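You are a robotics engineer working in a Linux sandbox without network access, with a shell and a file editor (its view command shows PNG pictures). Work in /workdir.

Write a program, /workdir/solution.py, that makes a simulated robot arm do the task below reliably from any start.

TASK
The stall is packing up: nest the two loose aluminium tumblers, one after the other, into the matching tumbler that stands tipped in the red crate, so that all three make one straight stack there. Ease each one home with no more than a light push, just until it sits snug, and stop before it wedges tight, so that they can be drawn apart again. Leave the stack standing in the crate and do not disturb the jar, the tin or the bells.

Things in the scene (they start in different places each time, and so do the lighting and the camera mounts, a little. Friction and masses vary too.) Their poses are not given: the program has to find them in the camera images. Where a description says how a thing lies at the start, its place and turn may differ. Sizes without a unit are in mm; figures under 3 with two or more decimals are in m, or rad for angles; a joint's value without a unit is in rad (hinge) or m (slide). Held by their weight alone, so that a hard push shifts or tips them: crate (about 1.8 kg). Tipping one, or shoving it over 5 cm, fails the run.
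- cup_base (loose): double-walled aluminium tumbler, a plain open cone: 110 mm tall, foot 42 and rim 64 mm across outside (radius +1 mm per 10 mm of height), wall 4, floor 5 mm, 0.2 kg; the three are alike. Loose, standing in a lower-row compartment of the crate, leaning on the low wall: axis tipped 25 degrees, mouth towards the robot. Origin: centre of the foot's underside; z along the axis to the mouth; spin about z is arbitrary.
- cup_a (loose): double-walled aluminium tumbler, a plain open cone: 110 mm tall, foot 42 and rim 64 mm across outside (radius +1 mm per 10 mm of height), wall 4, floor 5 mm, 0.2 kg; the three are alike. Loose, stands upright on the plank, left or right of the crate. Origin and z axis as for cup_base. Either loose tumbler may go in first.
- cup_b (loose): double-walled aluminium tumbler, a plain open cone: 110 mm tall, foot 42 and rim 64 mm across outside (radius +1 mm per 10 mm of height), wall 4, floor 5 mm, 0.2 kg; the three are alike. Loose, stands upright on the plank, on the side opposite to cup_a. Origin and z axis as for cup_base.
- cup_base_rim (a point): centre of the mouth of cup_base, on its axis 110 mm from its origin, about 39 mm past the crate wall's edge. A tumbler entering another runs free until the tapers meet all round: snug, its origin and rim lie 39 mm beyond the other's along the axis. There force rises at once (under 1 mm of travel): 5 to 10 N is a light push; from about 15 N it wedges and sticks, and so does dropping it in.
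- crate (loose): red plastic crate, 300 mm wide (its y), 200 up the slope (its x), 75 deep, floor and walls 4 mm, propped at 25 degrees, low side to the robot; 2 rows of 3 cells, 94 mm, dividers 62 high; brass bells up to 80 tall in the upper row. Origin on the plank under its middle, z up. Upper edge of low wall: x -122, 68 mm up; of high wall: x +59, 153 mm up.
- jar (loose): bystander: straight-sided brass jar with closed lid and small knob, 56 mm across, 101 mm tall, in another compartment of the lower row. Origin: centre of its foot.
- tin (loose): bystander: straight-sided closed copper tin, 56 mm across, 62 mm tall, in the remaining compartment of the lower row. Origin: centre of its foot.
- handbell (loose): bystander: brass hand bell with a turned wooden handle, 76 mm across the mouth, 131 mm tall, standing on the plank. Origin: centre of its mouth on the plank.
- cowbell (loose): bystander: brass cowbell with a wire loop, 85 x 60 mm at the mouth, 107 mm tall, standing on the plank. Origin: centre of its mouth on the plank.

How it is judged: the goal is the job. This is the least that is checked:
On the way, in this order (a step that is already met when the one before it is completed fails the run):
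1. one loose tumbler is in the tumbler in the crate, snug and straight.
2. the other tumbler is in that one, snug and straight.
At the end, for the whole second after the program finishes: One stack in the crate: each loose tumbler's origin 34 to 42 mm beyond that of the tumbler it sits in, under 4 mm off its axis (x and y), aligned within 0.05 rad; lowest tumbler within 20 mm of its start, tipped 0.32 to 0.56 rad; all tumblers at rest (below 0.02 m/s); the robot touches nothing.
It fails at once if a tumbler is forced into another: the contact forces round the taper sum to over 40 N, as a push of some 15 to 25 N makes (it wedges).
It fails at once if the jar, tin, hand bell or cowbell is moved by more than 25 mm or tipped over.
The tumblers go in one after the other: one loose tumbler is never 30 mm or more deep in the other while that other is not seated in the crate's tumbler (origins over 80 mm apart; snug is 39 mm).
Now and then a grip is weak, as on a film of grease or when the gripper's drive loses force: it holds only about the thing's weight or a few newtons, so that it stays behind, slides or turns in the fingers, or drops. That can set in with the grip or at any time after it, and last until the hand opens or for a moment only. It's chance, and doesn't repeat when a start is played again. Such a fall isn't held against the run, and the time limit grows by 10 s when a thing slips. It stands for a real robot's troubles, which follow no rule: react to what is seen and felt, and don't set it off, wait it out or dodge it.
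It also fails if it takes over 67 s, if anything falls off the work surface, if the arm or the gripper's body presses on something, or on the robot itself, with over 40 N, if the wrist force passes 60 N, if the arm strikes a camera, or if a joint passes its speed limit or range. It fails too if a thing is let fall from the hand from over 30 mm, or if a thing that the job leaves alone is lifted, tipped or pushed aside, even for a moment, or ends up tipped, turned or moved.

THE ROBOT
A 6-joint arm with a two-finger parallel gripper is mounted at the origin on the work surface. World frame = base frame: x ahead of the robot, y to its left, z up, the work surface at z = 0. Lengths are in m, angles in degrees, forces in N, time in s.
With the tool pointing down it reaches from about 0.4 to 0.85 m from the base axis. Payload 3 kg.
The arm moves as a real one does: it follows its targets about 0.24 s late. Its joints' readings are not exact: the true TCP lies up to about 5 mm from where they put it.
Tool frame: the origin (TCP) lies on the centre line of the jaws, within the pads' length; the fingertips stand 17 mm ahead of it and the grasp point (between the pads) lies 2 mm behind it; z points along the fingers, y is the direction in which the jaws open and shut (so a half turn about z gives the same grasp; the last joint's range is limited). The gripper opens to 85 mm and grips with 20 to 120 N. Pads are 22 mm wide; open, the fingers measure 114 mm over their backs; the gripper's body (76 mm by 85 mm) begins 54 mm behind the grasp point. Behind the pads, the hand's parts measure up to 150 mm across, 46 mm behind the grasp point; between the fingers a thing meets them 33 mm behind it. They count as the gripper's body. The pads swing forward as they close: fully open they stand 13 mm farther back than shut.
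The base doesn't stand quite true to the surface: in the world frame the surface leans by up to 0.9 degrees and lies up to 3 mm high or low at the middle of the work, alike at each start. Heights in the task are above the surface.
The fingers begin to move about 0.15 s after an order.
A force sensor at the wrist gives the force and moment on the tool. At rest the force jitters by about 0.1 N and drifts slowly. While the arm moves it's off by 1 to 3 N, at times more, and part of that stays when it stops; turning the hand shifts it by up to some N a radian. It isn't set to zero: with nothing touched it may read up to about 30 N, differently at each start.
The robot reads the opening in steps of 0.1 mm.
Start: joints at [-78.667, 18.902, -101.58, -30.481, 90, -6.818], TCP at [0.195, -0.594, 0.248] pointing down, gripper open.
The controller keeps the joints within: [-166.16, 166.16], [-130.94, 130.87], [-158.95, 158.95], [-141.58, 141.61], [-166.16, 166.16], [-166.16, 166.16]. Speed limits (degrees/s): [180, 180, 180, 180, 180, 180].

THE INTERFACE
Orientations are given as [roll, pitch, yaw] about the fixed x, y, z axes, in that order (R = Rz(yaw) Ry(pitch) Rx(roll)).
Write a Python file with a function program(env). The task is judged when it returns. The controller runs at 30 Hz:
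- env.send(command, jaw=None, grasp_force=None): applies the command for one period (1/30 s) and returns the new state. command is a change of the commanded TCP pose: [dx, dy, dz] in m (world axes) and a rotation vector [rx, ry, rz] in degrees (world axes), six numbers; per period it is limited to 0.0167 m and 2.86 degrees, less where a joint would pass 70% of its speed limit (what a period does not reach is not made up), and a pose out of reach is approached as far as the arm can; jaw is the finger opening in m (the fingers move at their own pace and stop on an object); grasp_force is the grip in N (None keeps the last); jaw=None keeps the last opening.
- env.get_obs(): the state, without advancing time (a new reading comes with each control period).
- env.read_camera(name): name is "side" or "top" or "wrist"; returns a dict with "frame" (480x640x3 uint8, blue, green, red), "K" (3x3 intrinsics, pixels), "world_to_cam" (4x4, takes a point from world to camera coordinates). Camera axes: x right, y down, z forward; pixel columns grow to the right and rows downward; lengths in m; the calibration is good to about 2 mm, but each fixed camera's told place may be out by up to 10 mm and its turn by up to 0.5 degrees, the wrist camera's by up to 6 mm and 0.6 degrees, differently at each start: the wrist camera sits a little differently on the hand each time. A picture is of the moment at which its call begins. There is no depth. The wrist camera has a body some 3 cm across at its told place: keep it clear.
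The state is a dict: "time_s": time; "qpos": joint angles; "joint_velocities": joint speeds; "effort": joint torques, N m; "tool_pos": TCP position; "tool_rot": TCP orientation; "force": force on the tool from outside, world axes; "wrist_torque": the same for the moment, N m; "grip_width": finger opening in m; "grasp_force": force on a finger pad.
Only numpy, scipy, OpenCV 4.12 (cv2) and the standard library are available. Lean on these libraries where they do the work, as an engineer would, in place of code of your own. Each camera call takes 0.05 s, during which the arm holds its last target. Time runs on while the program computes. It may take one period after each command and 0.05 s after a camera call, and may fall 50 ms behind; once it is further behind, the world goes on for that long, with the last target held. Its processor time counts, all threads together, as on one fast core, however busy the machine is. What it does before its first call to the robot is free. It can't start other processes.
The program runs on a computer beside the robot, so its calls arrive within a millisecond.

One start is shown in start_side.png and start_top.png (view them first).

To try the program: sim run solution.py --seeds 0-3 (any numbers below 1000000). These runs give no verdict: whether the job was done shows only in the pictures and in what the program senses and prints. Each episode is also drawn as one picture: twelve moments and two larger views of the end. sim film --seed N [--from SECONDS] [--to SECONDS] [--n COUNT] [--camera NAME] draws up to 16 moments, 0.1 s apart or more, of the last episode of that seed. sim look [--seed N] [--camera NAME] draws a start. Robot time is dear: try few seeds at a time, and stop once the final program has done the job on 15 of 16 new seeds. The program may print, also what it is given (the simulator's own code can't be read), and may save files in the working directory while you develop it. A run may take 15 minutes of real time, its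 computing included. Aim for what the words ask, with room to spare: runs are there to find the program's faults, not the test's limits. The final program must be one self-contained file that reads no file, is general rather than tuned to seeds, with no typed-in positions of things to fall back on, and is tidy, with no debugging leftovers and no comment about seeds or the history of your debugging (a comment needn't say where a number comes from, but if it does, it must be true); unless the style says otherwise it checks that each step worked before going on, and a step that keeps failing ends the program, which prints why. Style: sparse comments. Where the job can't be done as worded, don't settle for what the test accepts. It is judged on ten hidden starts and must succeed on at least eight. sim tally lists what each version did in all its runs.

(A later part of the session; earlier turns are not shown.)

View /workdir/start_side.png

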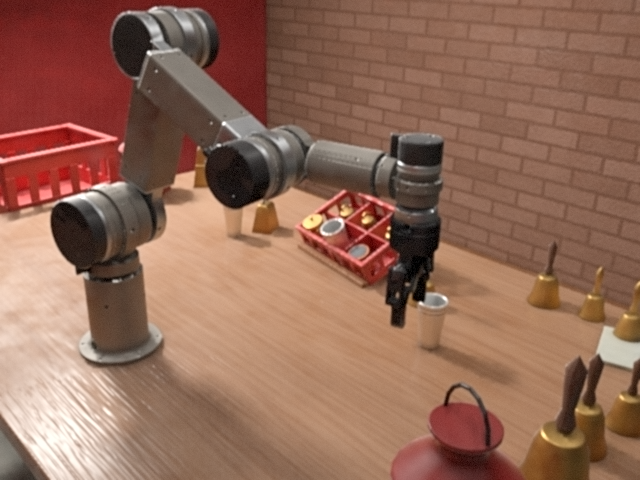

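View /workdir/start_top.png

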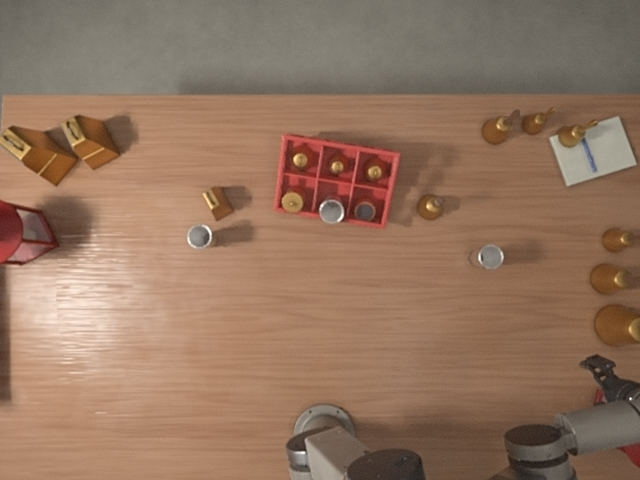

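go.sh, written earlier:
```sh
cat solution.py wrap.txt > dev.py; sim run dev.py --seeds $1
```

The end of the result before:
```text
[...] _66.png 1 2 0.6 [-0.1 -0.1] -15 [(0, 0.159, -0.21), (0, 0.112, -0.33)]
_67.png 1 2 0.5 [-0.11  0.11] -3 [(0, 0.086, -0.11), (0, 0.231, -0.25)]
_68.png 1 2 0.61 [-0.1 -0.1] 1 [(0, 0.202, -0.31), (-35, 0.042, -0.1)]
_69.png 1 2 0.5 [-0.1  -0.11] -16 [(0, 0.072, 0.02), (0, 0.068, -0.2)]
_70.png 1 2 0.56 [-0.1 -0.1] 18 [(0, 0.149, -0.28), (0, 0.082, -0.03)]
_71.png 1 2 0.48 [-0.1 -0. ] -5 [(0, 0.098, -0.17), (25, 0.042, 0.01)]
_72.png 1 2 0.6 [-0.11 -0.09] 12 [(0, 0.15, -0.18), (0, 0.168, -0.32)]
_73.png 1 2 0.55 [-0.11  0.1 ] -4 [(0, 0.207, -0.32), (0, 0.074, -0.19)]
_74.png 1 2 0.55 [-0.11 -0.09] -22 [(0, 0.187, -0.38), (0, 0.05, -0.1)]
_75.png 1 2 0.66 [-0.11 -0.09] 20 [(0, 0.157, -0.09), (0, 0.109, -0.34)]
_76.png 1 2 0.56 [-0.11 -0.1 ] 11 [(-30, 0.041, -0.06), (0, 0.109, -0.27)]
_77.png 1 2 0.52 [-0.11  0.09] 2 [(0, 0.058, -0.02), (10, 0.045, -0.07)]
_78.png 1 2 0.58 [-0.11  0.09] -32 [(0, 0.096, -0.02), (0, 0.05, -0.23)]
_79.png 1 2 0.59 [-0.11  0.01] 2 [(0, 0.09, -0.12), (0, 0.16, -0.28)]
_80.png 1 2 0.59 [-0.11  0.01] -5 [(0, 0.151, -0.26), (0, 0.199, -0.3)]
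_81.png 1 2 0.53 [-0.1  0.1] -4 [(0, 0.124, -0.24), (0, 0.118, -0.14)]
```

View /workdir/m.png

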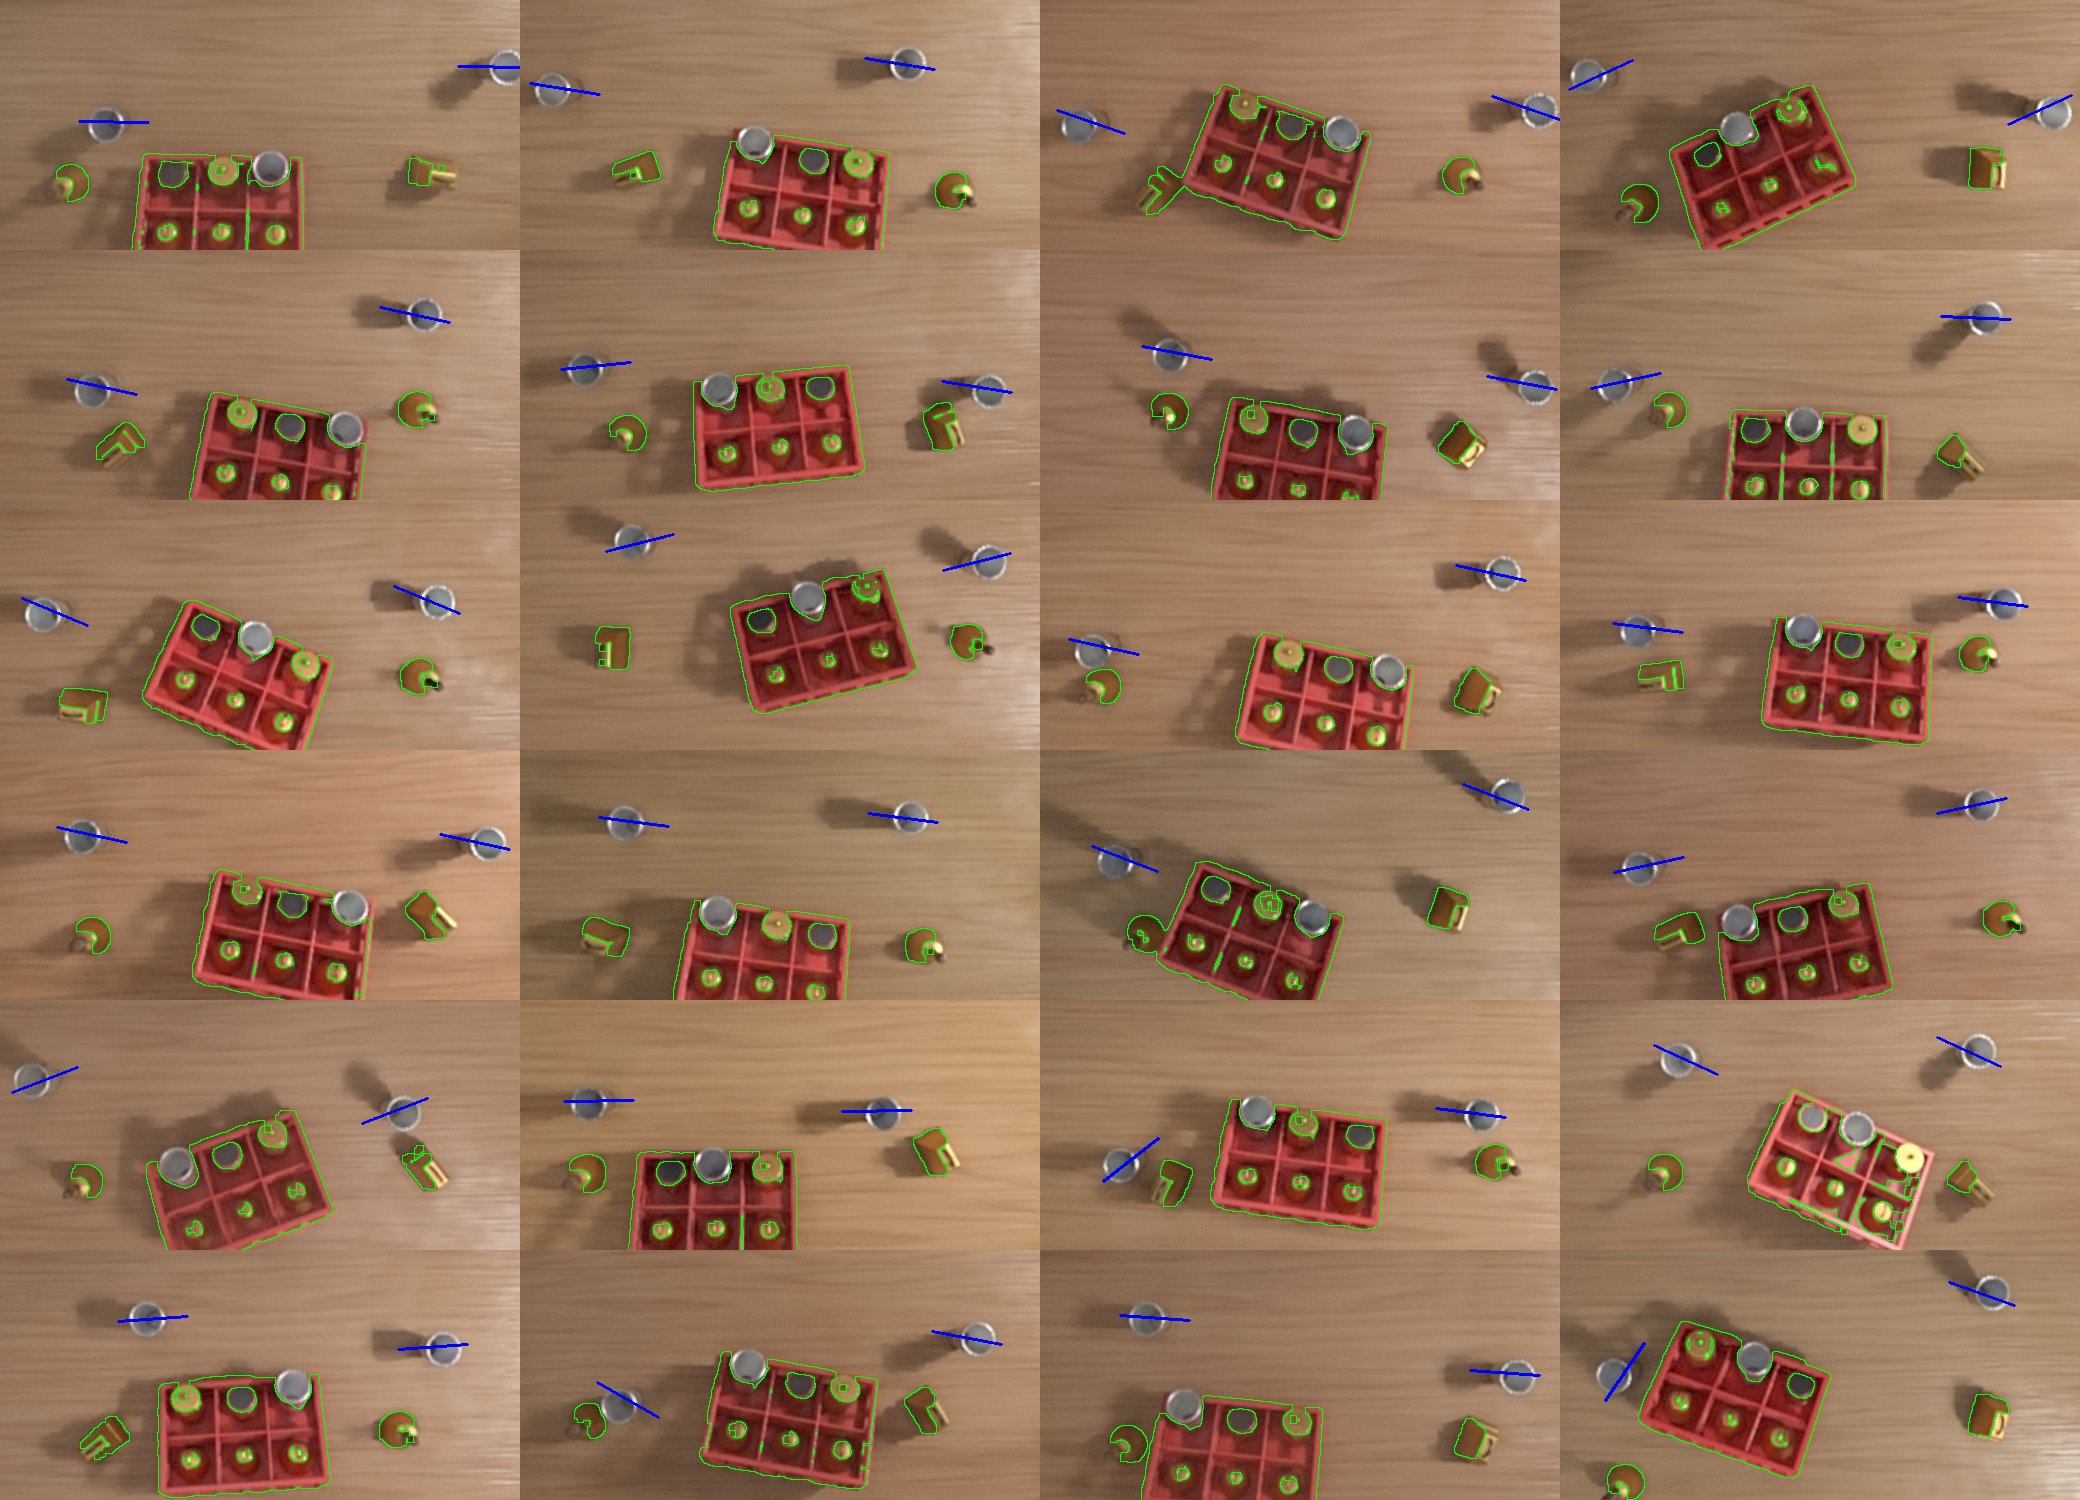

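```bash
cd /workdir; sh go.sh 109,123,127,139,141
```

```bash
cd /workdir; grep -v '#D' solution.py
```

```text
seed 109: ran (37.62 s)
  peaks (forces smoothed over 0.04 s; joint_speed as a share of its limit): {'wrist_N': 22.85, 'joint_speed': 0.62}
  printed:
    base [489.3  46.9 114.2] [-0.2 -1.1] (57, 18) [-2.  -5.7  2.4] 13
    cup [ 371.8 -275.7  109.3] [-2.2 12.3  1.3] 13 45
    held 10.4 [ -2.   -0.2 -13.2] [ 0.8 -0.5] 55 68
    seated 18.5 [-0.2 -0.6 -0.2] [-0.4 -1.5 -6.8] maxlat [1.2 2.3] False
    STEP [ -0.2   0.1 -38. ] [ 0.1 -1.2] (40, 16)
    cup [434.4 389.  103.2] [ 2.4  9.  -4.8] 13 47
    held 28.4 [ -2.7  -0.2 -13.7] [ 0.8 -0.6] 55 67
    seated 34.1 [-0.2 -0.2 -2.5] [-0.4 -2.3 -7. ] maxlat [1.2 1.9] False
    STEP [  0.7   0.1 -41. ] [ 0.2 -1.1] (44, 15)
    Done: the three tumblers are nested.
    d/r_172667.pk qmin [-151.3  -97.3   80.3  -54.2] qmax [-98.9  -6.2  95.7  20.1]
seed 123: ran (39.33 s, 0.15 s of it while the program computed)
  peaks (forces smoothed over 0.04 s; joint_speed as a share of its limit): {'wrist_N': 27.04, 'joint_speed': 0.62}
  printed:
    base [ 502.7 -118.5  114.6] [-0.7 -1.1] (48, 14) [0.5 0.2 4.4] -20
    cup [ 530.1 -384.4  110.8] [-13.9  -8.4   2.8] 55 45
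    held 11.1 [ -2.1  -0.5 -11.5] [ 1.4 -0.3] 55 60
    seated 18.7 [-0.1  0.  -1.5] [ 0.   1.  -6.3] maxlat [0.9 2.2] False
    STEP [  0.3  -1.1 -39.8] [-0.5 -1.2] (43, 13)
    cup [385.8 329.2 102.7] [-4.2 -8.8 -5.3] -20 46
    held 29.1 [ -2.6  -0.5 -14.3] [ 0.3 -1.5] 55 62
    seated 35.8 [-0.4  0.3 -1.3] [-1.  -1.8 -6.1] maxlat [1.4 1.8] False
    STEP [ -0.1  -0.6 -38.9] [-0.3 -1.2] (48, 16)
    Done: the three tumblers are nested.
    d/r_175074.pk qmin [-146.3  -96.6   78.   -93.9] qmax [-98.6  -5.5  99.   48.3]
seed 127: ran (35.42 s)
  peaks (forces smoothed over 0.04 s; joint_speed as a share of its limit): {'wrist_N': 23.8, 'joint_speed': 0.6}
  printed:
    base [577.5 -37.9 112.8] [-0.2 -0.6] (50, 12) [ 1.5  1.2 -0.3] 18
    cup [ 562.5 -276.5  107.6] [-7.5 -6.5 -0.4] -12 46
    held 9.6 [ -2.3  -0.1 -13. ] [ 0.9 -0.5] 55 65
    seated 16.1 [-0.   0.4 -1.3] [ 0.3  0.8 -6.1] maxlat [0.7 1.7] False
    STEP [ -0.4  -0.6 -38.7] [-0.2 -0.4] (44, 14)
    cup [395.8 380.8 103.6] [ -2.2 -11.2  -4.4] 18 48
    held 26.6 [ -2.7  -0.1 -12.9] [ 1.  -0.7] 55 64
    seated 31.9 [ 0.2 -0.1 -3.1] [ 0.7  1.5 -5.9] maxlat [0.7 1.3] False
    STEP [  0.6  -0.9 -41.1] [-0.4 -0.4] (43, 10)
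    Done: the three tumblers are nested.
    d/r_176081.pk qmin [-137.2  -82.4   84.7  -37.3] qmax [-92.5  -6.9  98.6  17.1]
seed 139: ran (34.92 s)
  peaks (forces smoothed over 0.04 s; joint_speed as a share of its limit): {'wrist_N': 23.61, 'joint_speed': 0.61}
  printed:
    base [550.4 -62.4 112.3] [-0.3 -1.8] (50, 17) [2.4 1.2 4. ] 12
    cup [ 464.7 -267.2  109.7] [-9.3  4.8  1.7] 12 43
    held 9.3 [ -1.8  -0.6 -12.9] [ 1.3 -0.7] 55 56
    seated 14.1 [ 0.2 -0.3 -4.2] [ 1.7 -0.9 -5.7] maxlat [1.6 1.2] False
    STEP [  1.1   0.6 -42.3] [-0.  -1.5] (46, 17)
    cup [524.6 235.7 104.8] [-3.4  3.7 -3.2] 92 45
    held 24.5 [ -2.2  -0.4 -13.2] [ 1.2 -0.1] 55 60
    seated 31.4 [-0.3 -0.  -1. ] [-0.5 -2.4 -6.3] maxlat [1.  2.5] False
    STEP [ -0.9  -0.4 -37.3] [-0.  -1.4] (47, 17)
    Done: the three tumblers are nested.
    d/r_172641.pk qmin [-139.6  -88.2   78.7  -70.8] qmax [-101.6   -9.2   96.9   -6.8]
seed 141: ran (39.33 s)
  peaks (forces smoothed over 0.04 s; joint_speed as a share of its limit): {'wrist_N': 24.28, 'joint_speed': 0.62}
  printed:
    base [525.1 -78.3 113.6] [-0.4 -0.9] (61, 15) [ 2.5 -1.7  6.1] -22
    cup [ 509.7 -214.9  107.8] [ 1.7  5.1 -0.2] -97 47
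    held 11.0 [ -1.9   0.  -13.1] [ 0.2 -0.4] 55 60
    seated 17.1 [ 0.  -0.1 -1.7] [ 0.3 -1.4 -5.6] maxlat [1.2 1.7] False
    STEP [  0.1   0.1 -39.4] [-0.3 -0.9] (49, 16)
    cup [474.3 272.  104.3] [ 2.3  4.  -3.7] -22 48
    23.3 s: the grip went weak
    cup [474.3 271.9 104.4] [-0.  -0.1  0.1] -22 48
    held 30.9 [ -1.8   0.  -13.7] [ 0.8 -0.5] 55 60
    seated 35.8 [ 0.2  0.8 -3.9] [-0.1 -1.8 -5.7] maxlat [0.6 1.5] False
    STEP [  0.    0.4 -40.4] [-0.2 -0.9] (46, 13)
    Done: the three tumblers are nested.
    d/r_170993.pk qmin [-145.   -90.5   86.8   -9.3] qmax [-101.6   -7.   100.6   62.1]
    WEAK 2 [(23.15, 0.4, 13, 62.7, 91), (23.18, 0.5, 12, 62.7, 91)] ... [] [(23.18, 0.5, 12, 62.7, 91)]
seed 109 drawn, picture: /workdir/pics/film_41_109.png
seed 123 drawn, picture: /workdir/pics/film_41_123.png
seed 127 drawn, picture: /workdir/pics/film_41_127.png
seed 139 drawn, picture: /workdir/pics/film_41_139.png
seed 141 drawn, picture: /workdir/pics/film_41_141.png
5 run
```

```text
"""Nest the two loose tumblers into the one that stands tipped in the crate."""
from collections import deque, namedtuple
from contextlib import suppress
from itertools import chain

import cv2
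import numpy as np
from scipy.optimize import least_squares
from scipy.spatial.transform import Rotation as Rot

cv2.setNumThreads(1)

DT = 1 / 30
UP = np.array([0.0, 0.0, 1.0])

# A tumbler's pose is the centre of its rim bead and its axis, foot to mouth.
Cup = namedtuple("Cup", "rim axis")
HEIGHT, PITCH = 0.108, 0.039

# Circles on a tumbler; start and stop are degrees from the side that faces the camera.
Ring = namedtuple("Ring", "depth radius bead start stop")
RIM = Ring(0.0, 0.030, 0.002, 0, 360)
NEAR_AND_FAR_RIM = [RIM._replace(start=-52.5, stop=52.5), RIM._replace(start=112.5, stop=247.5)]
GROOVES = [Ring(0.010, 0.0308, 0.0, -60, 60), Ring(0.020, 0.0298, 0.0, -60, 60)]
FOOT = Ring(HEIGHT, 0.021, 0.0, -60, 60)
FLOOR = Ring(0.103, 0.0168, 0.0, 112.5, 247.5)

CRATE_TILT = np.radians(25)
CRATE_SECTION = [(-0.122, 0.068), (0.059, 0.153), (0.091, 0.085), (-0.090, 0.0)]
BASE_RIM_Z = 0.115

OPEN, SHUT, GRIP = 0.085, 0.045, 50
PAD_HALF, OPEN_TIP = 0.0098, 0.004
LEAN = np.radians(12)  # hand to tumbler axis; keeps the elbow off its limit at a near crate
HOVER, TRAVEL_Z = 0.075, 0.25
ENTRY = HEIGHT + 0.016 - PITCH  # travel from just outside the mouth to snug
PUSH = 5.5
LAG = 0.24

PLAN_CELL, PLAN_ORIGIN, PLAN_SHAPE = 0.002, np.array([0.2, -0.62]), (330, 620)

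IN_HAND = Cup(np.array([-0.002, 0.0, -0.013]), -np.array([np.sin(LEAN), 0.0, np.cos(LEAN)]))


class Failure(Exception):
    """The job cannot go on."""


class Retry(Exception):
    """The tumbler is still held, but must be gripped afresh."""


class Lost(Exception):
    """The tumbler has left the hand."""


def unit(v):
    return v / np.linalg.norm(v, axis=-1, keepdims=True)


def angle(a, b):
    return np.arccos(np.clip(a @ b, -1, 1))


def across(v, axis):
    return v - (v @ axis) * axis


def basis(n):
    u = unit(np.cross(n, np.eye(3)[np.argmin(abs(n))]))
    return u, np.cross(n, u)


def swing(a, b):
    return Rot.align_vectors([b], [a])[0]


def hand_rot(axis, yaw, held=IN_HAND.axis):
    """Tool rotation that lays the tool-frame direction `held` along `axis`."""
    return swing(UP, axis) * Rot.from_euler("xyz", [np.pi, 0, yaw]) * swing(held, -UP)


def annulus(size, inner, outer):
    d = np.hypot(*np.mgrid[-size:size + 1, -size:size + 1])
    mask = ((d >= inner) & (d < outer)).astype(np.float32)
    return mask / mask.sum()


class View:
    """One picture with its calibration."""

    def __init__(self, shot, shift=0.0):
        self.frame, self.K = shot["frame"], np.asarray(shot["K"])
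        T = np.asarray(shot["world_to_cam"])
        self.R = T[:3, :3]
        self.eye = -self.R.T @ T[:3, 3] + shift

    def project(self, points):
        q = (points - self.eye) @ (self.K @ self.R).T
        return q[..., :2] / q[..., 2:]

    def on_level(self, pixel, z):
        ray = self.R.T @ np.linalg.solve(self.K, [*pixel, 1.0])
        return self.eye + ray * (z - self.eye[2]) / ray[2]

    def sample(self, points, image=None):
        image = self.frame if image is None else image
        uv = self.project(points).astype(np.float32)
        return cv2.remap(image, uv, None, cv2.INTER_LINEAR,
                         borderMode=cv2.BORDER_REPLICATE).astype(np.float32)

    def patch(self, centre, normal, size, cell):
        u, v = basis(normal)
        a, b = np.mgrid[-size:size + 1, -size:size + 1] * cell
        points = centre + a[..., None] * u + b[..., None] * v
        return points, self.sample(points) + 1

    def plan(self, z):
        xy = np.indices(PLAN_SHAPE).transpose(1, 2, 0) * PLAN_CELL + PLAN_ORIGIN
        points = np.dstack([xy, np.full(PLAN_SHAPE, z)])
        return points, self.sample(points) + 1


# ---- overhead camera

def is_red(image):
    b, g, r = cv2.split(image)
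    return (g < 0.56 * r) & (b > 0.8 * g) & (r > 45)


def crate_corners(pose):
    x, y, yaw = pose
    corners = [[a, b, h] for a, h in CRATE_SECTION for b in (-0.15, 0.15)]
    return Rot.from_euler("z", yaw).apply(corners) + [x, y, 0]


def fit_outline(view, hull, model, starts):
    """Fit model(v), a cloud of points, so that its outline matches a convex patch of the picture."""
    turns = np.linspace(0, 2 * np.pi, 48, endpoint=False)
    ways = np.array([np.cos(turns), np.sin(turns)])
    extent = (hull @ ways).max(0) + 0.5
    fits = [least_squares(lambda v: (view.project(model(v)) @ ways).max(0) - extent, start,
                          loss="soft_l1", max_nfev=20) for start in starts]
    return min(fits, key=lambda fit: fit.cost)


def hulls(mask):
    contours = cv2.findContours(mask.astype(np.uint8), cv2.RETR_EXTERNAL, cv2.CHAIN_APPROX_SIMPLE)[0]
    return [cv2.convexHull(contour)[:, 0] for contour in contours]


def find_crate(top):
    """Fit the crate's outline to the red patches; returns its origin and rotation."""
    red = is_red(cv2.GaussianBlur(top.frame, (3, 3), 0).astype(np.float32))
    fits = []
    for hull in hulls(red):
        x, y, _ = top.on_level(hull.mean(0), 0.1)
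        if cv2.contourArea(hull) > 4000 and np.hypot(x, y) < 0.95:
            fits.append(fit_outline(top, hull, crate_corners, [[x, y, -0.5], [x, y, 0.5]]))
    if not fits:
        raise Failure("the crate is not in view")
    x, y, yaw = min(fits, key=lambda f: f.cost).x
    return np.array([x, y, 0.0]), Rot.from_euler("z", yaw)


def find_mouths(top):
    """Centres of the grey discs of a tumbler's size at rim height, best first."""
    points, image = top.plan(HEIGHT)
    grey = np.clip((image[..., 0] / image[..., 2] - 0.65) / 0.3, 0, 1)
    score = cv2.filter2D(grey, -1, (annulus(24, 0, 15.5) + annulus(24, 12.5, 15.5)) / 2 - annulus(24, 17.5, 23))
    score[np.hypot(points[..., 0], points[..., 1]) > 0.88] = 0
    found = []
    while True:
        _, best, _, (j, i) = cv2.minMaxLoc(score)
        if best < 0.4:
            return found
        found.append(points[i, j])
        cv2.circle(score, (j, i), 25, 0, -1)


def lying_cup(pose, plank):
    x, y, heading = pose
    return Cup(np.array([x, y, plank + 0.032]), unit(np.array([np.cos(heading), np.sin(heading), 0.1])))


def find_fallen(view, plank):
    """Tumblers that lie on their side, best match first."""
    b, _, r = cv2.split(cv2.GaussianBlur(view.frame, (3, 3), 0).astype(np.float32) + 1)
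    grey = (b / r > np.median((b / r)[::4, ::4]) + 0.16) & (b > 40)
    grey = cv2.morphologyEx(grey.astype(np.uint8), cv2.MORPH_CLOSE, np.ones((3, 3), np.uint8))
    grey = cv2.morphologyEx(grey, cv2.MORPH_OPEN, np.ones((5, 5), np.uint8))
    turns = np.linspace(0, 2 * np.pi, 24, endpoint=False)[:, None]

    def surface(pose):
        rim, axis = lying_cup(pose, plank)
        side = unit(np.cross(axis, UP))
        spokes = np.cos(turns) * side + np.sin(turns) * np.cross(side, axis)
        return np.vstack([rim + 0.029 * spokes, rim - HEIGHT * axis + 0.018 * spokes])

    found = []
    for hull in hulls(grey):
        if len(hull) < 6:
            continue
        (u, v), sides, _ = cv2.minAreaRect(hull)
        middle = view.on_level((u, v), plank + 0.03)
        pixel = np.linalg.norm(middle - view.eye) / view.K[0, 0]
        if not (0.09 < max(sides) * pixel < 0.15 and 0.035 < min(sides) * pixel < 0.08):
            continue
        starts = [[middle[0] + 0.05 * np.cos(h), middle[1] + 0.05 * np.sin(h), h] for h in np.arange(4) * np.pi / 2]
        fit = fit_outline(view, hull, surface, starts)
        miss = np.abs(fit.fun).mean() * pixel
        if miss < 0.004 and 0.25 < np.hypot(*fit.x[:2]) < 0.85:
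            found.append((miss, lying_cup(fit.x, plank)))
    return [cup for _, cup in sorted(found, key=lambda item: item[0])]


def clearance_map(top):
    """Distance on the plank to the nearest brass or red thing."""
    image = cv2.GaussianBlur(top.plan(0.04)[1], (5, 5), 0)
    ratio = image[..., 0] / image[..., 2]
    solid = ((ratio < 0.75 * np.median(ratio)) | is_red(image)).astype(np.uint8)
    solid = cv2.morphologyEx(solid, cv2.MORPH_OPEN, np.ones((5, 5), np.uint8))
    return cv2.distanceTransform(1 - solid, cv2.DIST_L2, 5) * PLAN_CELL


def clearance(room, points):
    cells = np.rint((points[..., :2] - PLAN_ORIGIN) / PLAN_CELL).astype(int)
    cells = np.clip(cells, 0, np.array(PLAN_SHAPE) - 1)
    return room[cells[..., 0], cells[..., 1]]


# ---- wrist camera

def mount_shift(view, pos, rot, gap):
    """Offset of the wrist camera from its told place, from the outline of the open pads."""
    edges, outward = [], []
    for side in (-1, 1):
        y = side * gap / 2
        for a, b, count, out in (
                ([0.007, y, 0], [-0.007, y, 0], 10, [0, -side, 0]),
                ([-PAD_HALF, y, -0.003], [-PAD_HALF, y, -0.02], 10, [-0.7, -0.7 * side, 0]),
                ([PAD_HALF, y + side * 0.001, 0], [PAD_HALF, y + side * 0.006, 0], 6, [0.8, 0, 0.6])):
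            edges.append(np.linspace(a, b, count) + [0, 0, OPEN_TIP])
            outward.append(np.tile(out, (count, 1)))
    edges, outward = pos + rot.apply(np.vstack(edges)), rot.apply(np.vstack(outward))
    image = np.log(cv2.GaussianBlur(view.frame[..., 2].astype(np.float32), (0, 0), 1) + 30)
    grid = np.mgrid[-4:5, -4:5, -4:5].reshape(3, -1).T
    shift = np.zeros(3)
    for step in (0.002, 0.0008, 0.0003, 0.0001):
        trials = shift + step * grid
        at, out = edges - trials[:, None], max(0.8 * step, 0.0005) * outward
        contrast = (view.sample(at + out, image) - view.sample(at - out, image)).mean(1)
        shift = trials[contrast.argmax()]
    if contrast.max() < 0.15:
        raise Failure("the wrist camera does not see the fingers")
    return rot.inv().apply(shift)


def locate_rim(view, cup, reach):
    points, image = view.patch(cup.rim, cup.axis, int(reach * 1000) + 40, 0.001)
    grey = np.clip((image[..., 0] / image[..., 2] - 0.7) / 0.25, 0, 1)
    score = (cv2.filter2D(grey, -1, annulus(40, 20, 31) - annulus(40, 34, 40))
             + cv2.filter2D(image[..., 0] / 255, -1, annulus(40, 28, 32) - annulus(40, 22, 26)))
    j, i = cv2.minMaxLoc(score[40:-40, 40:-40])[3]
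    return Cup(points[i + 40, j + 40], cup.axis)


def spokes_of(view, cup, ring, count):
    """Radial unit vectors over the part of a ring that faces the camera."""
    near = unit(across(view.eye - cup.rim, cup.axis))
    turns = np.radians(ring.start + (ring.stop - ring.start) * (np.arange(count) + 0.5) / count)[:, None]
    return np.cos(turns) * near + np.sin(turns) * np.cross(cup.axis, near)


def likely_axes(view, cup, ring, reach):
    """Poses about the given rim that lay a deep ring on a dark line, best first."""
    grey = np.log(cv2.GaussianBlur(view.frame[..., 1].astype(np.float32), (0, 0), 0.8) + 10)
    lines = np.minimum(cv2.morphologyEx(grey, cv2.MORPH_BLACKHAT, np.ones((7, 7), np.uint8)), 0.2)
    centres = view.patch(cup.rim - ring.depth * cup.axis, cup.axis, int(reach / 0.0006), 0.0006)[0]
    arcs = centres.reshape(-1, 1, 3) + ring.radius * spokes_of(view, cup, ring, 16)
    score = view.sample(arcs, lines).mean(1).reshape(centres.shape[:2])
    for _ in range(5):
        j, i = cv2.minMaxLoc(score)[3]
        yield Cup(cup.rim, unit(cup.rim - centres[i, j]))
        cv2.circle(score, (j, i), 10, 0, -1)


def trace(view, cup, ring, span):
    """Sight lines to the ring as it shows near its expected place, one per sector."""
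    sectors = round((ring.stop - ring.start) / 7.5)
    spokes = spokes_of(view, cup, ring, 6 * sectors)
    count = int(span / 1e-4) + 15
    radii = ring.radius + ring.bead + 1e-4 * np.arange(-count, count + 1)
    centre = cup.rim - ring.depth * cup.axis
    profile = view.sample(centre + radii[:, None] * spokes[:, None]).reshape(sectors, 6, -1, 3).mean(1)
    x = np.arange(-15, 16)[None]
    if ring.bead:  # the grey rim against a coloured background
        kernel = x * np.exp(-x ** 2 / 72)
        strength = cv2.filter2D(profile[..., 2] - profile[..., 0], -1, kernel / kernel[:, 16:].sum()) / 12
        strength *= np.roll(profile[..., 0] > 0.8 * profile[..., 2] + 3, 15, axis=1)
    else:
        kernel = np.exp(-x ** 2 / 32)
        strength = cv2.filter2D(np.log(profile[..., 1] + 10), -1, 1 / 31 - kernel / kernel.sum()) / 0.01
    strength = strength[:, 15:-15]
    at = strength.argmax(1)
    points = centre + radii[at + 15, None] * unit(spokes.reshape(sectors, 6, 3).mean(1))
    pixels = view.project(points)
    good = ((strength.max(1) > 1) & (at > 0) & (at < strength.shape[1] - 1)
            & (pixels > 5).all(1) & (pixels < [634, 474]).all(1))
    return points[good] - view.eye


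def fit_cup(view, cup, rings, spans, free_axis, needed):
    """Fit a tumbler's pose to its rings; None if too little of them is found."""
    for span in spans:
        traced = [trace(view, cup, ring, span) for ring in rings]
        rays = np.vstack(traced)
        if len(rays) < 12:
            return None
        depth, radius, bead = np.repeat([ring[:3] for ring in rings], [len(t) for t in traced], axis=0).T
        tilts = 0.01 * np.array(basis(cup.axis))

        def moved(x):
            return Cup(cup.rim + x[:3] * 1e-3, unit(cup.axis + x[3:] @ tilts) if free_axis else cup.axis)

        def miss_mm(x):
            rim, axis = moved(x)
            offset = view.eye - rim + depth[:, None] * axis
            q = offset - rays * (offset @ axis / (rays @ axis))[:, None]
            slant = np.hypot(1, (unit(q) * rays).sum(1) / (rays @ axis))
            return ((np.linalg.norm(q, axis=1) - radius) / slant - bead) * 1e3

        fit = least_squares(miss_mm, np.zeros(5 if free_axis else 3), loss="cauchy",
                            f_scale=0.25, max_nfev=12, ftol=1e-3)
        cup = moved(fit.x)
    close = abs(fit.fun) < 0.5
    deepest = depth == max(ring.depth for ring in rings)
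    return cup if close.sum() >= needed and close[deepest].sum() >= 7 else None


def see_mouth(view, guess, reach):
    """A tumbler's rim, its axis taken as known."""
    return fit_cup(view, locate_rim(view, guess, reach), [RIM], (0.005, 0.003, 0.002), False, 20)


def see_inside(view, guess, reach):
    """A tumbler's rim, with the axis from the edge of its floor where that shows."""
    cup = see_mouth(view, guess, reach)
    if cup is None:
        return None
    turned = next(likely_axes(view, cup, FLOOR, 0.012))
    return fit_cup(view, turned, [RIM, FLOOR], (0.002, 0.0015), True, 30) or cup


def see_held(view, guess, foot_shows):
    """A tumbler in the hand, from its rim, its grooves and its foot."""
    if not foot_shows:
        start = locate_rim(view, guess, 0.025)
        return fit_cup(view, start, NEAR_AND_FAR_RIM + GROOVES, (0.003, 0.002, 0.0015), True, 30)
    for start in chain([guess], likely_axes(view, locate_rim(view, guess, 0.025), FOOT, 0.04)):
        cup = fit_cup(view, start, NEAR_AND_FAR_RIM + GROOVES + [FOOT], (0.003, 0.002, 0.0015), True, 43)
        if cup:
            return cup
    return None


# ---- arm
< truncated lines 368-467 >
...y(point - self.crate).T
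        return (x > -0.135 - margin) & (x < 0.09 + margin) & (abs(y) < 0.15 + margin)

    def view_from(self, point, rot):
        self.arm.move((point, rot))
        self.arm.settle()
        return self.arm.look()

    def view_stack(self, cup):
        """Look from far enough back, and low enough, to see the floor of the top tumbler."""
        downhill = unit(across(-UP, cup.axis))
        return self.view_from(cup.rim + 0.13 * cup.axis + 0.012 * downhill, hand_rot(cup.axis, self.crate_yaw))

    def rise(self):
        if self.arm.p[2] < TRAVEL_Z:
            self.arm.move((np.r_[self.arm.p[:2], TRAVEL_Z], self.arm.R))

    def grasp_yaw(self, rim):
        """The yaw nearest to the crate's that keeps the fingers clear of other things."""
        yaws = self.crate_yaw + np.radians(np.arange(-90, 91, 5))
        yaws = yaws[abs(yaws - np.arctan2(rim[1], rim[0])) < np.radians(120)]
        jaws = np.c_[-np.sin(yaws), np.cos(yaws), 0 * yaws]
        room = clearance(self.room, rim + np.array([-0.07, -0.05, 0.05, 0.07])[:, None, None] * jaws).min(0)
        return yaws[np.argmax(np.minimum(room, 0.04) - 0.004 * abs(yaws - self.crate_yaw))]

    def held(self, foot_shows=True):
        """Pose of the held tumbler in the tool frame, or None."""
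        arm = self.arm
        guess = Cup(arm.pos + arm.rot.apply(IN_HAND.rim), arm.rot.apply(IN_HAND.axis))
        cup = see_held(arm.look(), guess, foot_shows)
        cup = cup and Cup(arm.rot.inv().apply(cup.rim - arm.pos), arm.rot.inv().apply(cup.axis))
        return cup

    def feel_held(self):
        if self.arm.obs["grip_width"] < 0.057:
            raise Lost("the tumbler slipped out")

    def feel_grip(self):
        self.feel_held()
        if max(self.arm.grips) < 0.75 * GRIP:
            raise Retry("the grip went weak")

    def pinch(self):
        """Close gently: the pads press forward as they shut."""
        for jaw in np.r_[np.linspace(0.072, 0.062, 10), np.full(7, SHUT)]:
            self.arm.step(jaw=jaw, grasp_force=20)

    def close_on(self, cup, rot):
        grasp = cup.rim - rot.apply(IN_HAND.rim)
        self.arm.move((grasp + 0.05 * cup.axis, rot), (grasp, rot), speed=0.2)
        self.arm.settle()
        zero = self.arm.force()
        self.pinch()
        return zero

    def let_go(self, axis):
        self.arm.wait(0.55, jaw=OPEN)
        self.arm.move((self.arm.p + 0.05 * axis, self.arm.R))

    def pick(self):
        """Grip the next loose tumbler; returns whether it stood where expected."""
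        arm, guess = self.arm, Cup(self.loose[0], UP)
        rot = hand_rot(UP, self.grasp_yaw(guess.rim))
        cup = see_mouth(self.view_from(guess.rim + HOVER * UP, rot), guess, 0.03)
        if cup is None:
            return False
        self.loose[0] = cup.rim
        self.levels.append((cup.rim[1], cup.rim[2] - HEIGHT))
        self.close_on(cup, rot)
        arm.move((arm.p + 0.003 * UP, rot))
        arm.wait(0.15, grasp_force=GRIP)
        return True

    def carry(self):
        """Bring the tumbler, upright for as long as may be, to just outside the stack's mouth."""
        arm, stack = self.arm, self.stack
        rot, upright = hand_rot(stack.axis, self.crate_yaw), hand_rot(UP, self.crate_yaw)
        entry = stack.rim + (PITCH + ENTRY) * stack.axis - rot.apply(IN_HAND.rim)
        above = np.r_[arm.p[:2], stack.rim[2] + HEIGHT + 0.03]
        self.feel_grip()
        arm.move((above, arm.R), (np.r_[entry[:2], above[2]], upright), (entry, rot), watch=self.feel_grip)
        arm.settle(self.feel_grip)

    def insert(self):
        """Line the tumbler up and ease it home; returns whether it got its push."""
        arm, stack = self.arm, self.stack
        cup = self.held()
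        if cup is None or np.linalg.norm(cup.rim - IN_HAND.rim) > 0.008 or angle(cup.axis, IN_HAND.axis) > 0.08:
            raise Retry("the tumbler has shifted in the hand")
        rot = hand_rot(stack.axis, self.crate_yaw, cup.axis)
        snug = stack.rim + PITCH * stack.axis - rot.apply(cup.rim)
        entry = snug + ENTRY * stack.axis
        arm.move((entry, rot), watch=self.feel_grip)
        arm.settle(self.feel_grip)
        pushed = self.ease_home(snug, arm.force())
        if (arm.pos - snug) @ stack.axis > 0.005:
            cup = self.held(foot_shows=False) or cup
            if (arm.pos + arm.rot.apply(cup.rim) - stack.rim) @ stack.axis > PITCH + 0.005:
                arm.move((entry, rot), speed=0.1, watch=self.feel_held)
                raise Retry("the tumbler stuck on its way in")
        return pushed

    def ease_home(self, snug, zero):
        """Advance ever more slowly, yielding sideways, until a light push stands."""
        arm, axis = self.arm, self.stack.axis
        firm, slid = arm.obs["grasp_force"], False
        deadline = arm.obs["time_s"] + 14
        speed = 0.0
        while arm.obs["time_s"] < deadline:
            left = (arm.p - snug) @ axis
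            if left < -0.007:
                break
            if left > HEIGHT - PITCH:
                self.feel_grip()
            self.feel_held()
            slid |= arm.obs["grasp_force"] < 0.9 * firm
            if left < 0.010:  # contact can only push back, so a pull is the sensor's drift
                zero = zero + min(0.0, (arm.force() - zero) @ axis) * axis
            load = arm.force(2) - zero
            push, side = load @ axis, across(load, axis)
            rate = (arm.force(3) - arm.force(6)) @ axis / (1.5 * DT) if speed < 0.005 else 0.0
            if push + LAG * max(rate, 0.0) > PUSH:
                arm.wait(LAG)
                if (arm.force(3) - zero) @ axis < PUSH:
                    arm.step(arm.p - 0.00005 * axis)
                    continue
                return True
            by_place = np.interp(left, [0.0035, 0.006, 0.011, 0.032], [0.0015, 0.0035, 0.009, 0.05])
            by_force = np.interp(push, [1.5, 2.5, PUSH], [0.05, 0.0015, 0.0006])
            speed = min(by_place, by_force, speed + 0.005, 0.004 if slid and left < 0.035 else np.inf)
            give = side * max(0.0, 1 - 0.8 / np.linalg.norm(side)) * (left < 0.025)
            arm.step(arm.p + DT * (0.0005 * give - speed * axis))
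        return False

    def read_stack(self):
        """The top tumbler if one more now sits in the stack, None if none was added."""
        old = self.stack
        higher = Cup(old.rim + PITCH * old.axis, old.axis)
        view = self.view_stack(higher)
        for guess in (higher, old):
            cup = see_inside(view, guess, 0.015)
            if cup and np.linalg.norm(cup.rim - guess.rim) < 0.018:
                if guess is higher:
                    return cup
                self.stack = cup
                return None
        raise Failure("the top of the stack is not where it should be")

    def check_stack(self, pushed):
        """Count a tumbler that has joined the stack, pressing it again if it stands proud."""
        for _ in range(3):
            cup = self.read_stack()
            if cup is None:
                return
            step = cup.rim - self.stack.rim
            proud = step @ cup.axis - PITCH
            if -0.005 < proud < (0.004 if pushed else 0.001) and np.linalg.norm(across(step, cup.axis)) < 0.005:
                self.stack = cup
                self.nested += 1
                return
            self.report("the top tumbler is not yet snug")
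            zero = self.close_on(cup, hand_rot(cup.axis, self.crate_yaw))
            with suppress(Lost):
                pushed = self.ease_home(self.arm.p - proud * cup.axis, zero)
            self.let_go(cup.axis)
        raise Failure("the top tumbler does not sit snug")

    def plank_at(self, point):
        y, z = np.array(sorted(self.levels)).T
        return np.interp(point[1], y, z)

    def free_spot(self, room, others):
        """Rim position of a tumbler stood on the nearest part of the plank that has room."""
        here = self.arm.pos * [1, 1, 0]
        spots = here + np.mgrid[-30:31, -30:31, :1].reshape(3, -1).T * 0.01
        reach = np.linalg.norm(spots, axis=1)
        free = (clearance(self.room, spots) > room) & ~self.over_crate(spots, room)
        free &= (reach > 0.38) & (reach < 0.72) & (spots[:, 0] > 0.25)
        for other in others + [self.stack.rim]:
            free &= np.linalg.norm((spots - other)[:, :2], axis=1) > room + 0.07
        if not free.any():
            raise Failure("there is no room to put the tumbler down")
        spot = spots[free][np.argmin(np.linalg.norm(spots[free] - here, axis=1))]
        return spot + (self.plank_at(spot) + HEIGHT) * UP

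    def lower(self, z, watch=None):
        """Creep down to a height, or until something is touched."""
        arm, zero = self.arm, self.arm.force()
        while arm.p[2] > z and (arm.force(2) - zero)[2] < 2.5:
            arm.step(arm.p - 0.007 * DT * UP)
            if watch:
                watch()

    def set_down(self):
        """Stand the held tumbler on the plank, to be gripped afresh."""
        arm = self.arm
        yaw = arm.R.as_euler("xyz")[2]
        if arm.p[2] > self.loose[0][2]:
            if np.linalg.norm((arm.p - self.loose[0])[:2]) > 0.06:
                self.loose[0] = self.free_spot(0.07, self.loose[1:])
            rot = hand_rot(UP, yaw)
            grasp = self.loose[0] - rot.apply(IN_HAND.rim)
            across_z = arm.p[2] + 0.02 * self.over_crate(arm.p, 0.06)
            arm.move((np.r_[grasp[:2], across_z], rot), (grasp + 0.028 * UP, rot), watch=self.feel_held)
            arm.settle(self.feel_held)
            cup = self.held()
            margin = 0.007 if cup else 0.025
            cup = cup or IN_HAND
            rot = hand_rot(UP, yaw, cup.axis)
            grasp = self.loose[0] - rot.apply(cup.rim)
            arm.move((grasp + margin * UP, rot), speed=0.1, watch=self.feel_held)
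            arm.settle(self.feel_held)
            self.lower(grasp[2] - 0.007, self.feel_held)
        self.let_go(UP)

    def survey(self):
        """Find a missing tumbler, with the arm out of the overhead camera's way."""
        self.rise()
        self.arm.move(self.home)
        self.arm.settle()
        for _ in range(20):
            top = View(self.env.read_camera("top"))
            fallen = [cup for cup in find_fallen(top, 0.0) if not self.over_crate(cup.rim)]
            middles = [top.on_level(top.project(cup.rim - 0.04 * cup.axis), HEIGHT) for cup in fallen]
            self.loose = [m for m in find_mouths(top) if not self.over_crate(m, 0.02)
                          and all(np.linalg.norm(m - other) > 0.06 for other in middles)
                          and sum(np.linalg.norm(m - miss) < 0.03 for miss in self.misses) < 2][:2 - self.nested]
            if self.loose:
                return
            if not fallen:
                break
            self.arm.wait(0.5)
            again = find_fallen(View(self.env.read_camera("top")), 0.0)
            if any(np.linalg.norm(cup.rim - fallen[0].rim) < 0.004 for cup in again):  # has stopped rolling
                return self.stand_up(fallen[0])
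        raise Failure("a tumbler has fallen where it cannot be picked up")

    def over_fallen(self, cup):
        """Tool rotation with the jaws across a lying tumbler, leaning outward near the robot."""
        bearing = np.arctan2(cup.rim[1], cup.rim[0])
        yaw = bearing + (np.arctan2(cup.axis[1], cup.axis[0]) - bearing + np.pi / 2) % np.pi - np.pi / 2
        lean = np.interp(np.hypot(*cup.rim[:2]), [0.33, 0.42], [0.28, 0.0])
        return hand_rot(unit(UP + lean * unit(cup.rim * [1, 1, 0])), yaw, -UP)

    def stand_up(self, guess):
        """Pinch a lying tumbler at its rim, lift it, and ease the grip until it hangs upright."""
        arm, rot = self.arm, self.over_fallen(guess)
        above = guess.rim - 0.05 * guess.axis - rot.apply([0, 0, 0.17])
        arm.move((np.r_[above[:2], TRAVEL_Z], rot))
        seen = find_fallen(self.view_from(above, rot), self.plank_at(guess.rim))
        seen = [cup for cup in seen if np.linalg.norm(cup.rim - guess.rim) < 0.1]
        if not seen:
            return self.report("no tumbler lies where it was seen")
        cup, rot = seen[0], self.over_fallen(seen[0])
        fingers = cup.rim + np.outer([-0.05, 0, 0.05], rot.apply([0, 1, 0]))
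        if (clearance(self.room, fingers).min() < 0.012 or self.over_crate(fingers, 0.02).any()
                or np.linalg.norm((cup.rim - self.stack.rim)[:2]) < 0.09):
            raise Failure("a fallen tumbler lies too close to other things to be picked up")
        arm.move((cup.rim - rot.apply([0, 0, 0.07]), rot), (cup.rim - rot.apply([0, 0, 0.007]), rot), speed=0.2)
        arm.settle()
        self.lower(cup.rim[2])
        self.pinch()
        spot = self.free_spot(0.10, [])
        level = hand_rot(UP, rot.as_euler("xyz")[2], -UP)
        try:
            arm.move((np.r_[arm.p[:2], spot[2] + 0.012], rot), (spot + 0.012 * UP, level), speed=0.25,
                     watch=self.feel_held)
            arm.settle(self.feel_held)
        except Lost as trouble:
            self.report(trouble)
            return arm.wait(0.4, jaw=OPEN)
        jaw = arm.obs["grip_width"]
        while arm.obs["grasp_force"] > 5.5:
            jaw += 0.0007 * DT
            arm.step(jaw=jaw)
        arm.wait(0.3)
        arm.move((spot - 0.003 * UP, level), speed=0.03)
        arm.wait(0.3)
        self.let_go(UP)
        self.loose = [spot]

    def report(self, trouble):
        print(f"{self.arm.obs['time_s']:.1f} s: {trouble}")

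    def nest_next(self):
        arm = self.arm
        if not self.pick():
            self.misses.append(self.loose[0])
            self.loose = []
            return self.report("no tumbler stands where it was seen")
        try:
            try:
                self.carry()
                pushed = self.insert()
            except Retry as trouble:
                self.report(trouble)
                return self.set_down()
            self.let_go(self.stack.axis)
        except Lost as trouble:
            self.report(trouble)
            pushed, back = False, arm.p + 0.03 * self.stack.axis
            for _ in range(3):
                arm.step(back, jaw=OPEN)
            self.rise()
        self.loose.pop(0)
        self.check_stack(pushed)

    def run(self):
        self.stack = see_inside(self.view_stack(self.stack), self.stack, 0.03)
        if self.stack is None:
            raise Failure("the tumbler in the crate is not seen")
        self.levels.append((self.stack.rim[1], self.stack.rim[2] - BASE_RIM_Z))
        for _ in range(9):
            if self.loose:
                self.nest_next()
            else:
                self.survey()
            if self.nested == 2:
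                return
        raise Failure("too many tries went wrong")


def program(env):
    try:
        Job(env).run()
        print("Done: the three tumblers are nested.")
    except Failure as why:
        print("Stopped:", why)
```

```bash
cd /workdir; cp solution.py debug_version.py; python3 - <<'E'
s=''.join(l for l in open('solution.py') if '#D' not in l)
def R(a,b):
    global s
    assert a in s,a
    s=s.replace(a,b)
R('''        cup = cup and Cup(arm.rot.inv().apply(cup.rim - arm.pos), arm.rot.inv().apply(cup.axis))
        return cup
''','''        return cup and Cup(arm.rot.inv().apply(cup.rim - arm.pos), arm.rot.inv().apply(cup.axis))
''')
R("over the part of a ring that faces the camera.","over a ring's arc.")
R("# ---- overhead camera","# ---- finding things on the plank")
R("# ---- wrist camera","# ---- close-up measurement")
R('''                if (arm.force(3) - zero) @ axis < PUSH:
                    arm.step(arm.p - 0.00005 * axis)
                    continue
                return True
''','''                push = (arm.force(3) - zero) @ axis
                if push > PUSH:
                    self.report(f"stopped at a push of {push:.1f} N")
                    return True
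                arm.step(arm.p - 0.00005 * axis)
                continue
''')
R('''        for _ in range(3):
            cup = self.read_stack()''','''        for allowed in (0.004, 0.006, 0.006):
            cup = self.read_stack()''')
R('''            proud = step @ cup.axis - PITCH
            if -0.005 < proud < (0.004 if pushed else 0.001) and np.linalg.norm(across(step, cup.axis)) < 0.005:
''','''            proud, off = step @ cup.axis - PITCH, np.linalg.norm(across(step, cup.axis))
            if -0.006 < proud < (allowed if pushed else 0.001) and off < 0.004:
                self.report(f"a tumbler sits {(PITCH + proud) * 1e3:.1f} mm beyond the last, {off * 1e3:.1f} mm off "
                            f"its axis" + ("" if pushed else "; it slid in by itself and may be tight"))
''')
R('''    def report(self, trouble):
        print(f"{self.arm.obs['time_s']:.1f} s: {trouble}")''','''    def report(self, event):
        print(f"{self.arm.obs['time_s']:.1f} s: {event}")''')
R("across_z","travel_z")
R("PUSH = 5.5\nLAG = 0.24","PUSH, LAG = 5.5, 0.24")
open('solution.py','w').write(s)
E
sed -n '/^# ---- arm/,/def view_from/p' solution.py; sim run solution.py --seeds 1000-1007
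```

```text
# ---- arm

class Arm:
    """Keeps the commanded pose and moves it smoothly."""

    def __init__(self, env):
        self.env = env
        self.obs = env.get_obs()
        self.p, self.R = self.pos, self.rot
        self.forces = deque([self.obs["force"]], maxlen=6)
        self.grips = deque([0.0], maxlen=3)
        self.shift = mount_shift(View(env.read_camera("wrist")), self.pos, self.rot, self.obs["grip_width"])

    @property
    def pos(self):
        return np.array(self.obs["tool_pos"])

    @property
    def rot(self):
        return Rot.from_euler("xyz", self.obs["tool_rot"], degrees=True)

    def force(self, count=6):
        return np.mean(list(self.forces)[-count:], axis=0)

    def step(self, p=None, R=None, **hand):
        dp = np.zeros(3) if p is None else p - self.p
        dr = np.zeros(3) if R is None else (R * self.R.inv()).as_rotvec(degrees=True)
        scale = max(1, np.linalg.norm(dp) / 0.0165, np.linalg.norm(dr) / 2.8)
        self.obs = self.env.send(np.r_[dp, dr] / scale, **hand)
        self.p, self.R = self.p + dp / scale, Rot.from_rotvec(dr / scale, degrees=True) * self.R
        self.forces.append(self.obs["force"])
        self.grips.append(self.obs["grasp_force"])

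    def wait(self, seconds, **hand):
        for _ in range(max(1, round(seconds / DT))):
            self.step(**hand)

    def move(self, *poses, speed=0.42, turn=75, watch=None):
        """Pass through (position, rotation) poses, rounding the corners."""
        legs, p, R, end, last = [], self.p, self.R, 0.0, 0.0
        for goal, aim in poses:
            dp, dr = goal - p, (aim * R.inv()).as_rotvec()
            span = 1.5 * max(np.linalg.norm(dp) / speed, np.degrees(np.linalg.norm(dr)) / turn,
                             0.75 * np.sqrt(np.linalg.norm(dp)) + 0.1)
            start = end - 0.4 * min(span, last)
            legs.append((start, span, dp, dr))
            p, R, end, last = goal, aim, start + span, span
        p0, R0 = self.p, self.R
        for t in np.arange(DT, end + 2 * DT, DT):
            p, R = p0, R0
            for start, span, dp, dr in legs:
                s = np.clip((t - start) / span, 0, 1)
                s = s * s * (3 - 2 * s)
                p, R = p + s * dp, Rot.from_rotvec(s * dr) * R
            self.step(p, R)
            if watch:
                watch()

    def settle(self, watch=None):
        """Wait for the arm to stop, and make up what the controller cut from the move."""
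        for _ in range(3):
            for tick in range(30):
                self.step()
                if watch:
                    watch()
                if tick >= 8 and np.abs(self.obs["joint_velocities"]).max() < 0.8:
                    break
            if np.linalg.norm(self.pos - self.p) < 0.003 and (self.rot * self.R.inv()).magnitude() < 0.01:
                return
            goal = self.p, self.R
            self.p, self.R = self.pos, self.rot
            self.move(goal, watch=watch)
        raise Failure("the arm cannot reach its pose")

    def look(self):
        return View(self.env.read_camera("wrist"), self.rot.apply(self.shift))


# ---- the job

class Job:
    def __init__(self, env):
        self.env = env
        top = View(env.read_camera("top"))
        self.arm = Arm(env)
        self.home = self.arm.p, self.arm.R
        self.crate, self.crate_rot = find_crate(top)
        self.crate_yaw = self.crate_rot.as_rotvec()[2]
        self.room = clearance_map(top)
        mouths = find_mouths(top)
        inside = [m for m in mouths if self.over_crate(m)]
        self.loose = sorted([m for m in mouths if not self.over_crate(m)][:2], key=lambda m: m[1])
        if not inside or len(self.loose) < 2:
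            raise Failure("the three tumblers are not all in view")
        axis = self.crate_rot.apply([-np.sin(CRATE_TILT), 0, np.cos(CRATE_TILT)])
        self.stack = Cup(top.on_level(top.project(inside[0]), BASE_RIM_Z), axis)
        self.nested = 0
        self.levels, self.misses = [], []

    def over_crate(self, point, margin=0.0):
        x, y, _ = self.crate_rot.inv().apply(point - self.crate).T
        return (x > -0.135 - margin) & (x < 0.09 + margin) & (abs(y) < 0.15 + margin)

    def view_from(self, point, rot):
seed 1000: ran (36.65 s)
  peaks (forces smoothed over 0.04 s; joint_speed as a share of its limit): {'wrist_N': 24.96, 'joint_speed': 0.61}
  printed:
    16.4 s: stopped at a push of 7.0 N
    18.5 s: a tumbler sits 40.8 mm beyond the last, 1.1 mm off its axis
    33.2 s: stopped at a push of 6.4 N
    35.3 s: a tumbler sits 38.1 mm beyond the last, 0.5 mm off its axis
    Done: the three tumblers are nested.
seed 1001: ran (36.86 s, 0.07 s of it while the program computed)
  peaks (forces smoothed over 0.04 s; joint_speed as a share of its limit): {'wrist_N': 23.62, 'joint_speed': 0.54}
  printed:
    16.0 s: stopped at a push of 7.3 N
    18.1 s: a tumbler sits 38.8 mm beyond the last, 0.8 mm off its axis
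    33.4 s: stopped at a push of 5.6 N
    35.5 s: a tumbler sits 38.3 mm beyond the last, 0.7 mm off its axis
    Done: the three tumblers are nested.
seed 1002: ran (34.68 s, 0.1 s of it while the program computed)
  peaks (forces smoothed over 0.04 s; joint_speed as a share of its limit): {'wrist_N': 25.78, 'joint_speed': 0.61}
  printed:
    17.0 s: stopped at a push of 5.5 N
    19.2 s: a tumbler sits 39.0 mm beyond the last, 0.7 mm off its axis
    31.2 s: stopped at a push of 5.7 N
    33.3 s: a tumbler sits 40.0 mm beyond the last, 1.4 mm off its axis
    Done: the three tumblers are nested.
seed 1003: ran (36.46 s, 0.07 s of it while the program computed)
  peaks (forces smoothed over 0.04 s; joint_speed as a share of its limit): {'wrist_N': 21.73, 'joint_speed': 0.59}
  printed:
    15.9 s: stopped at a push of 5.6 N
    18.1 s: a tumbler sits 41.2 mm beyond the last, 1.0 mm off its axis
    32.9 s: stopped at a push of 6.1 N
    35.1 s: a tumbler sits 38.6 mm beyond the last, 0.5 mm off its axis
    Done: the three tumblers are nested.
seed 1004: ran (36.42 s)
  peaks (forces smoothed over 0.04 s; joint_speed as a share of its limit): {'wrist_N': 21.97, 'joint_speed': 0.61}
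  printed:
    16.7 s: stopped at a push of 7.4 N
    18.9 s: a tumbler sits 39.2 mm beyond the last, 1.1 mm off its axis
    32.9 s: stopped at a push of 6.7 N
    35.1 s: a tumbler sits 41.0 mm beyond the last, 1.1 mm off its axis
    Done: the three tumblers are nested.
seed 1005: ran (41.4 s)
  peaks (forces smoothed over 0.04 s; joint_speed as a share of its limit): {'wrist_N': 25.23, 'joint_speed': 0.63}
  printed:
    6.6 s: the grip went weak
    20.3 s: stopped at a push of 6.8 N
    22.5 s: a tumbler sits 41.3 mm beyond the last, 1.3 mm off its axis
    37.8 s: stopped at a push of 8.8 N
    40.0 s: a tumbler sits 36.2 mm beyond the last, 0.9 mm off its axis
    Done: the three tumblers are nested.
seed 1006: ran (36.63 s, 0.07 s of it while the program computed)
  peaks (forces smoothed over 0.04 s; joint_speed as a share of its limit): {'wrist_N': 22.8, 'joint_speed': 0.62}
  printed:
    16.8 s: stopped at a push of 6.6 N
    19.0 s: a tumbler sits 41.6 mm beyond the last, 1.6 mm off its axis
    33.1 s: stopped at a push of 5.6 N
    35.3 s: a tumbler sits 37.5 mm beyond the last, 0.7 mm off its axis
    Done: the three tumblers are nested.
seed 1007: ran (36.97 s, 0.08 s of it while the program computed)
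  peaks (forces smoothed over 0.04 s; joint_speed as a share of its limit): {'wrist_N': 23.25, 'joint_speed': 0.62}
  printed:
    17.3 s: stopped at a push of 6.1 N
    19.4 s: a tumbler sits 40.1 mm beyond the last, 0.6 mm off its axis
    33.4 s: stopped at a push of 7.0 N
    35.6 s: a tumbler sits 37.8 mm beyond the last, 0.8 mm off its axis
    Done: the three tumblers are nested.
seed 1000 drawn, picture: /workdir/pics/film_49_1000.png
seed 1001 drawn, picture: /workdir/pics/film_49_1001.png
seed 1002 drawn, picture: /workdir/pics/film_49_1002.png
seed 1003 drawn, picture: /workdir/pics/film_49_1003.png
seed 1004 drawn, picture: /workdir/pics/film_49_1004.png
seed 1005 drawn, picture: /workdir/pics/film_49_1005.png
seed 1006 drawn, picture: /workdir/pics/film_49_1006.png
seed 1007 drawn, picture: /workdir/pics/film_49_1007.png
8 run
```

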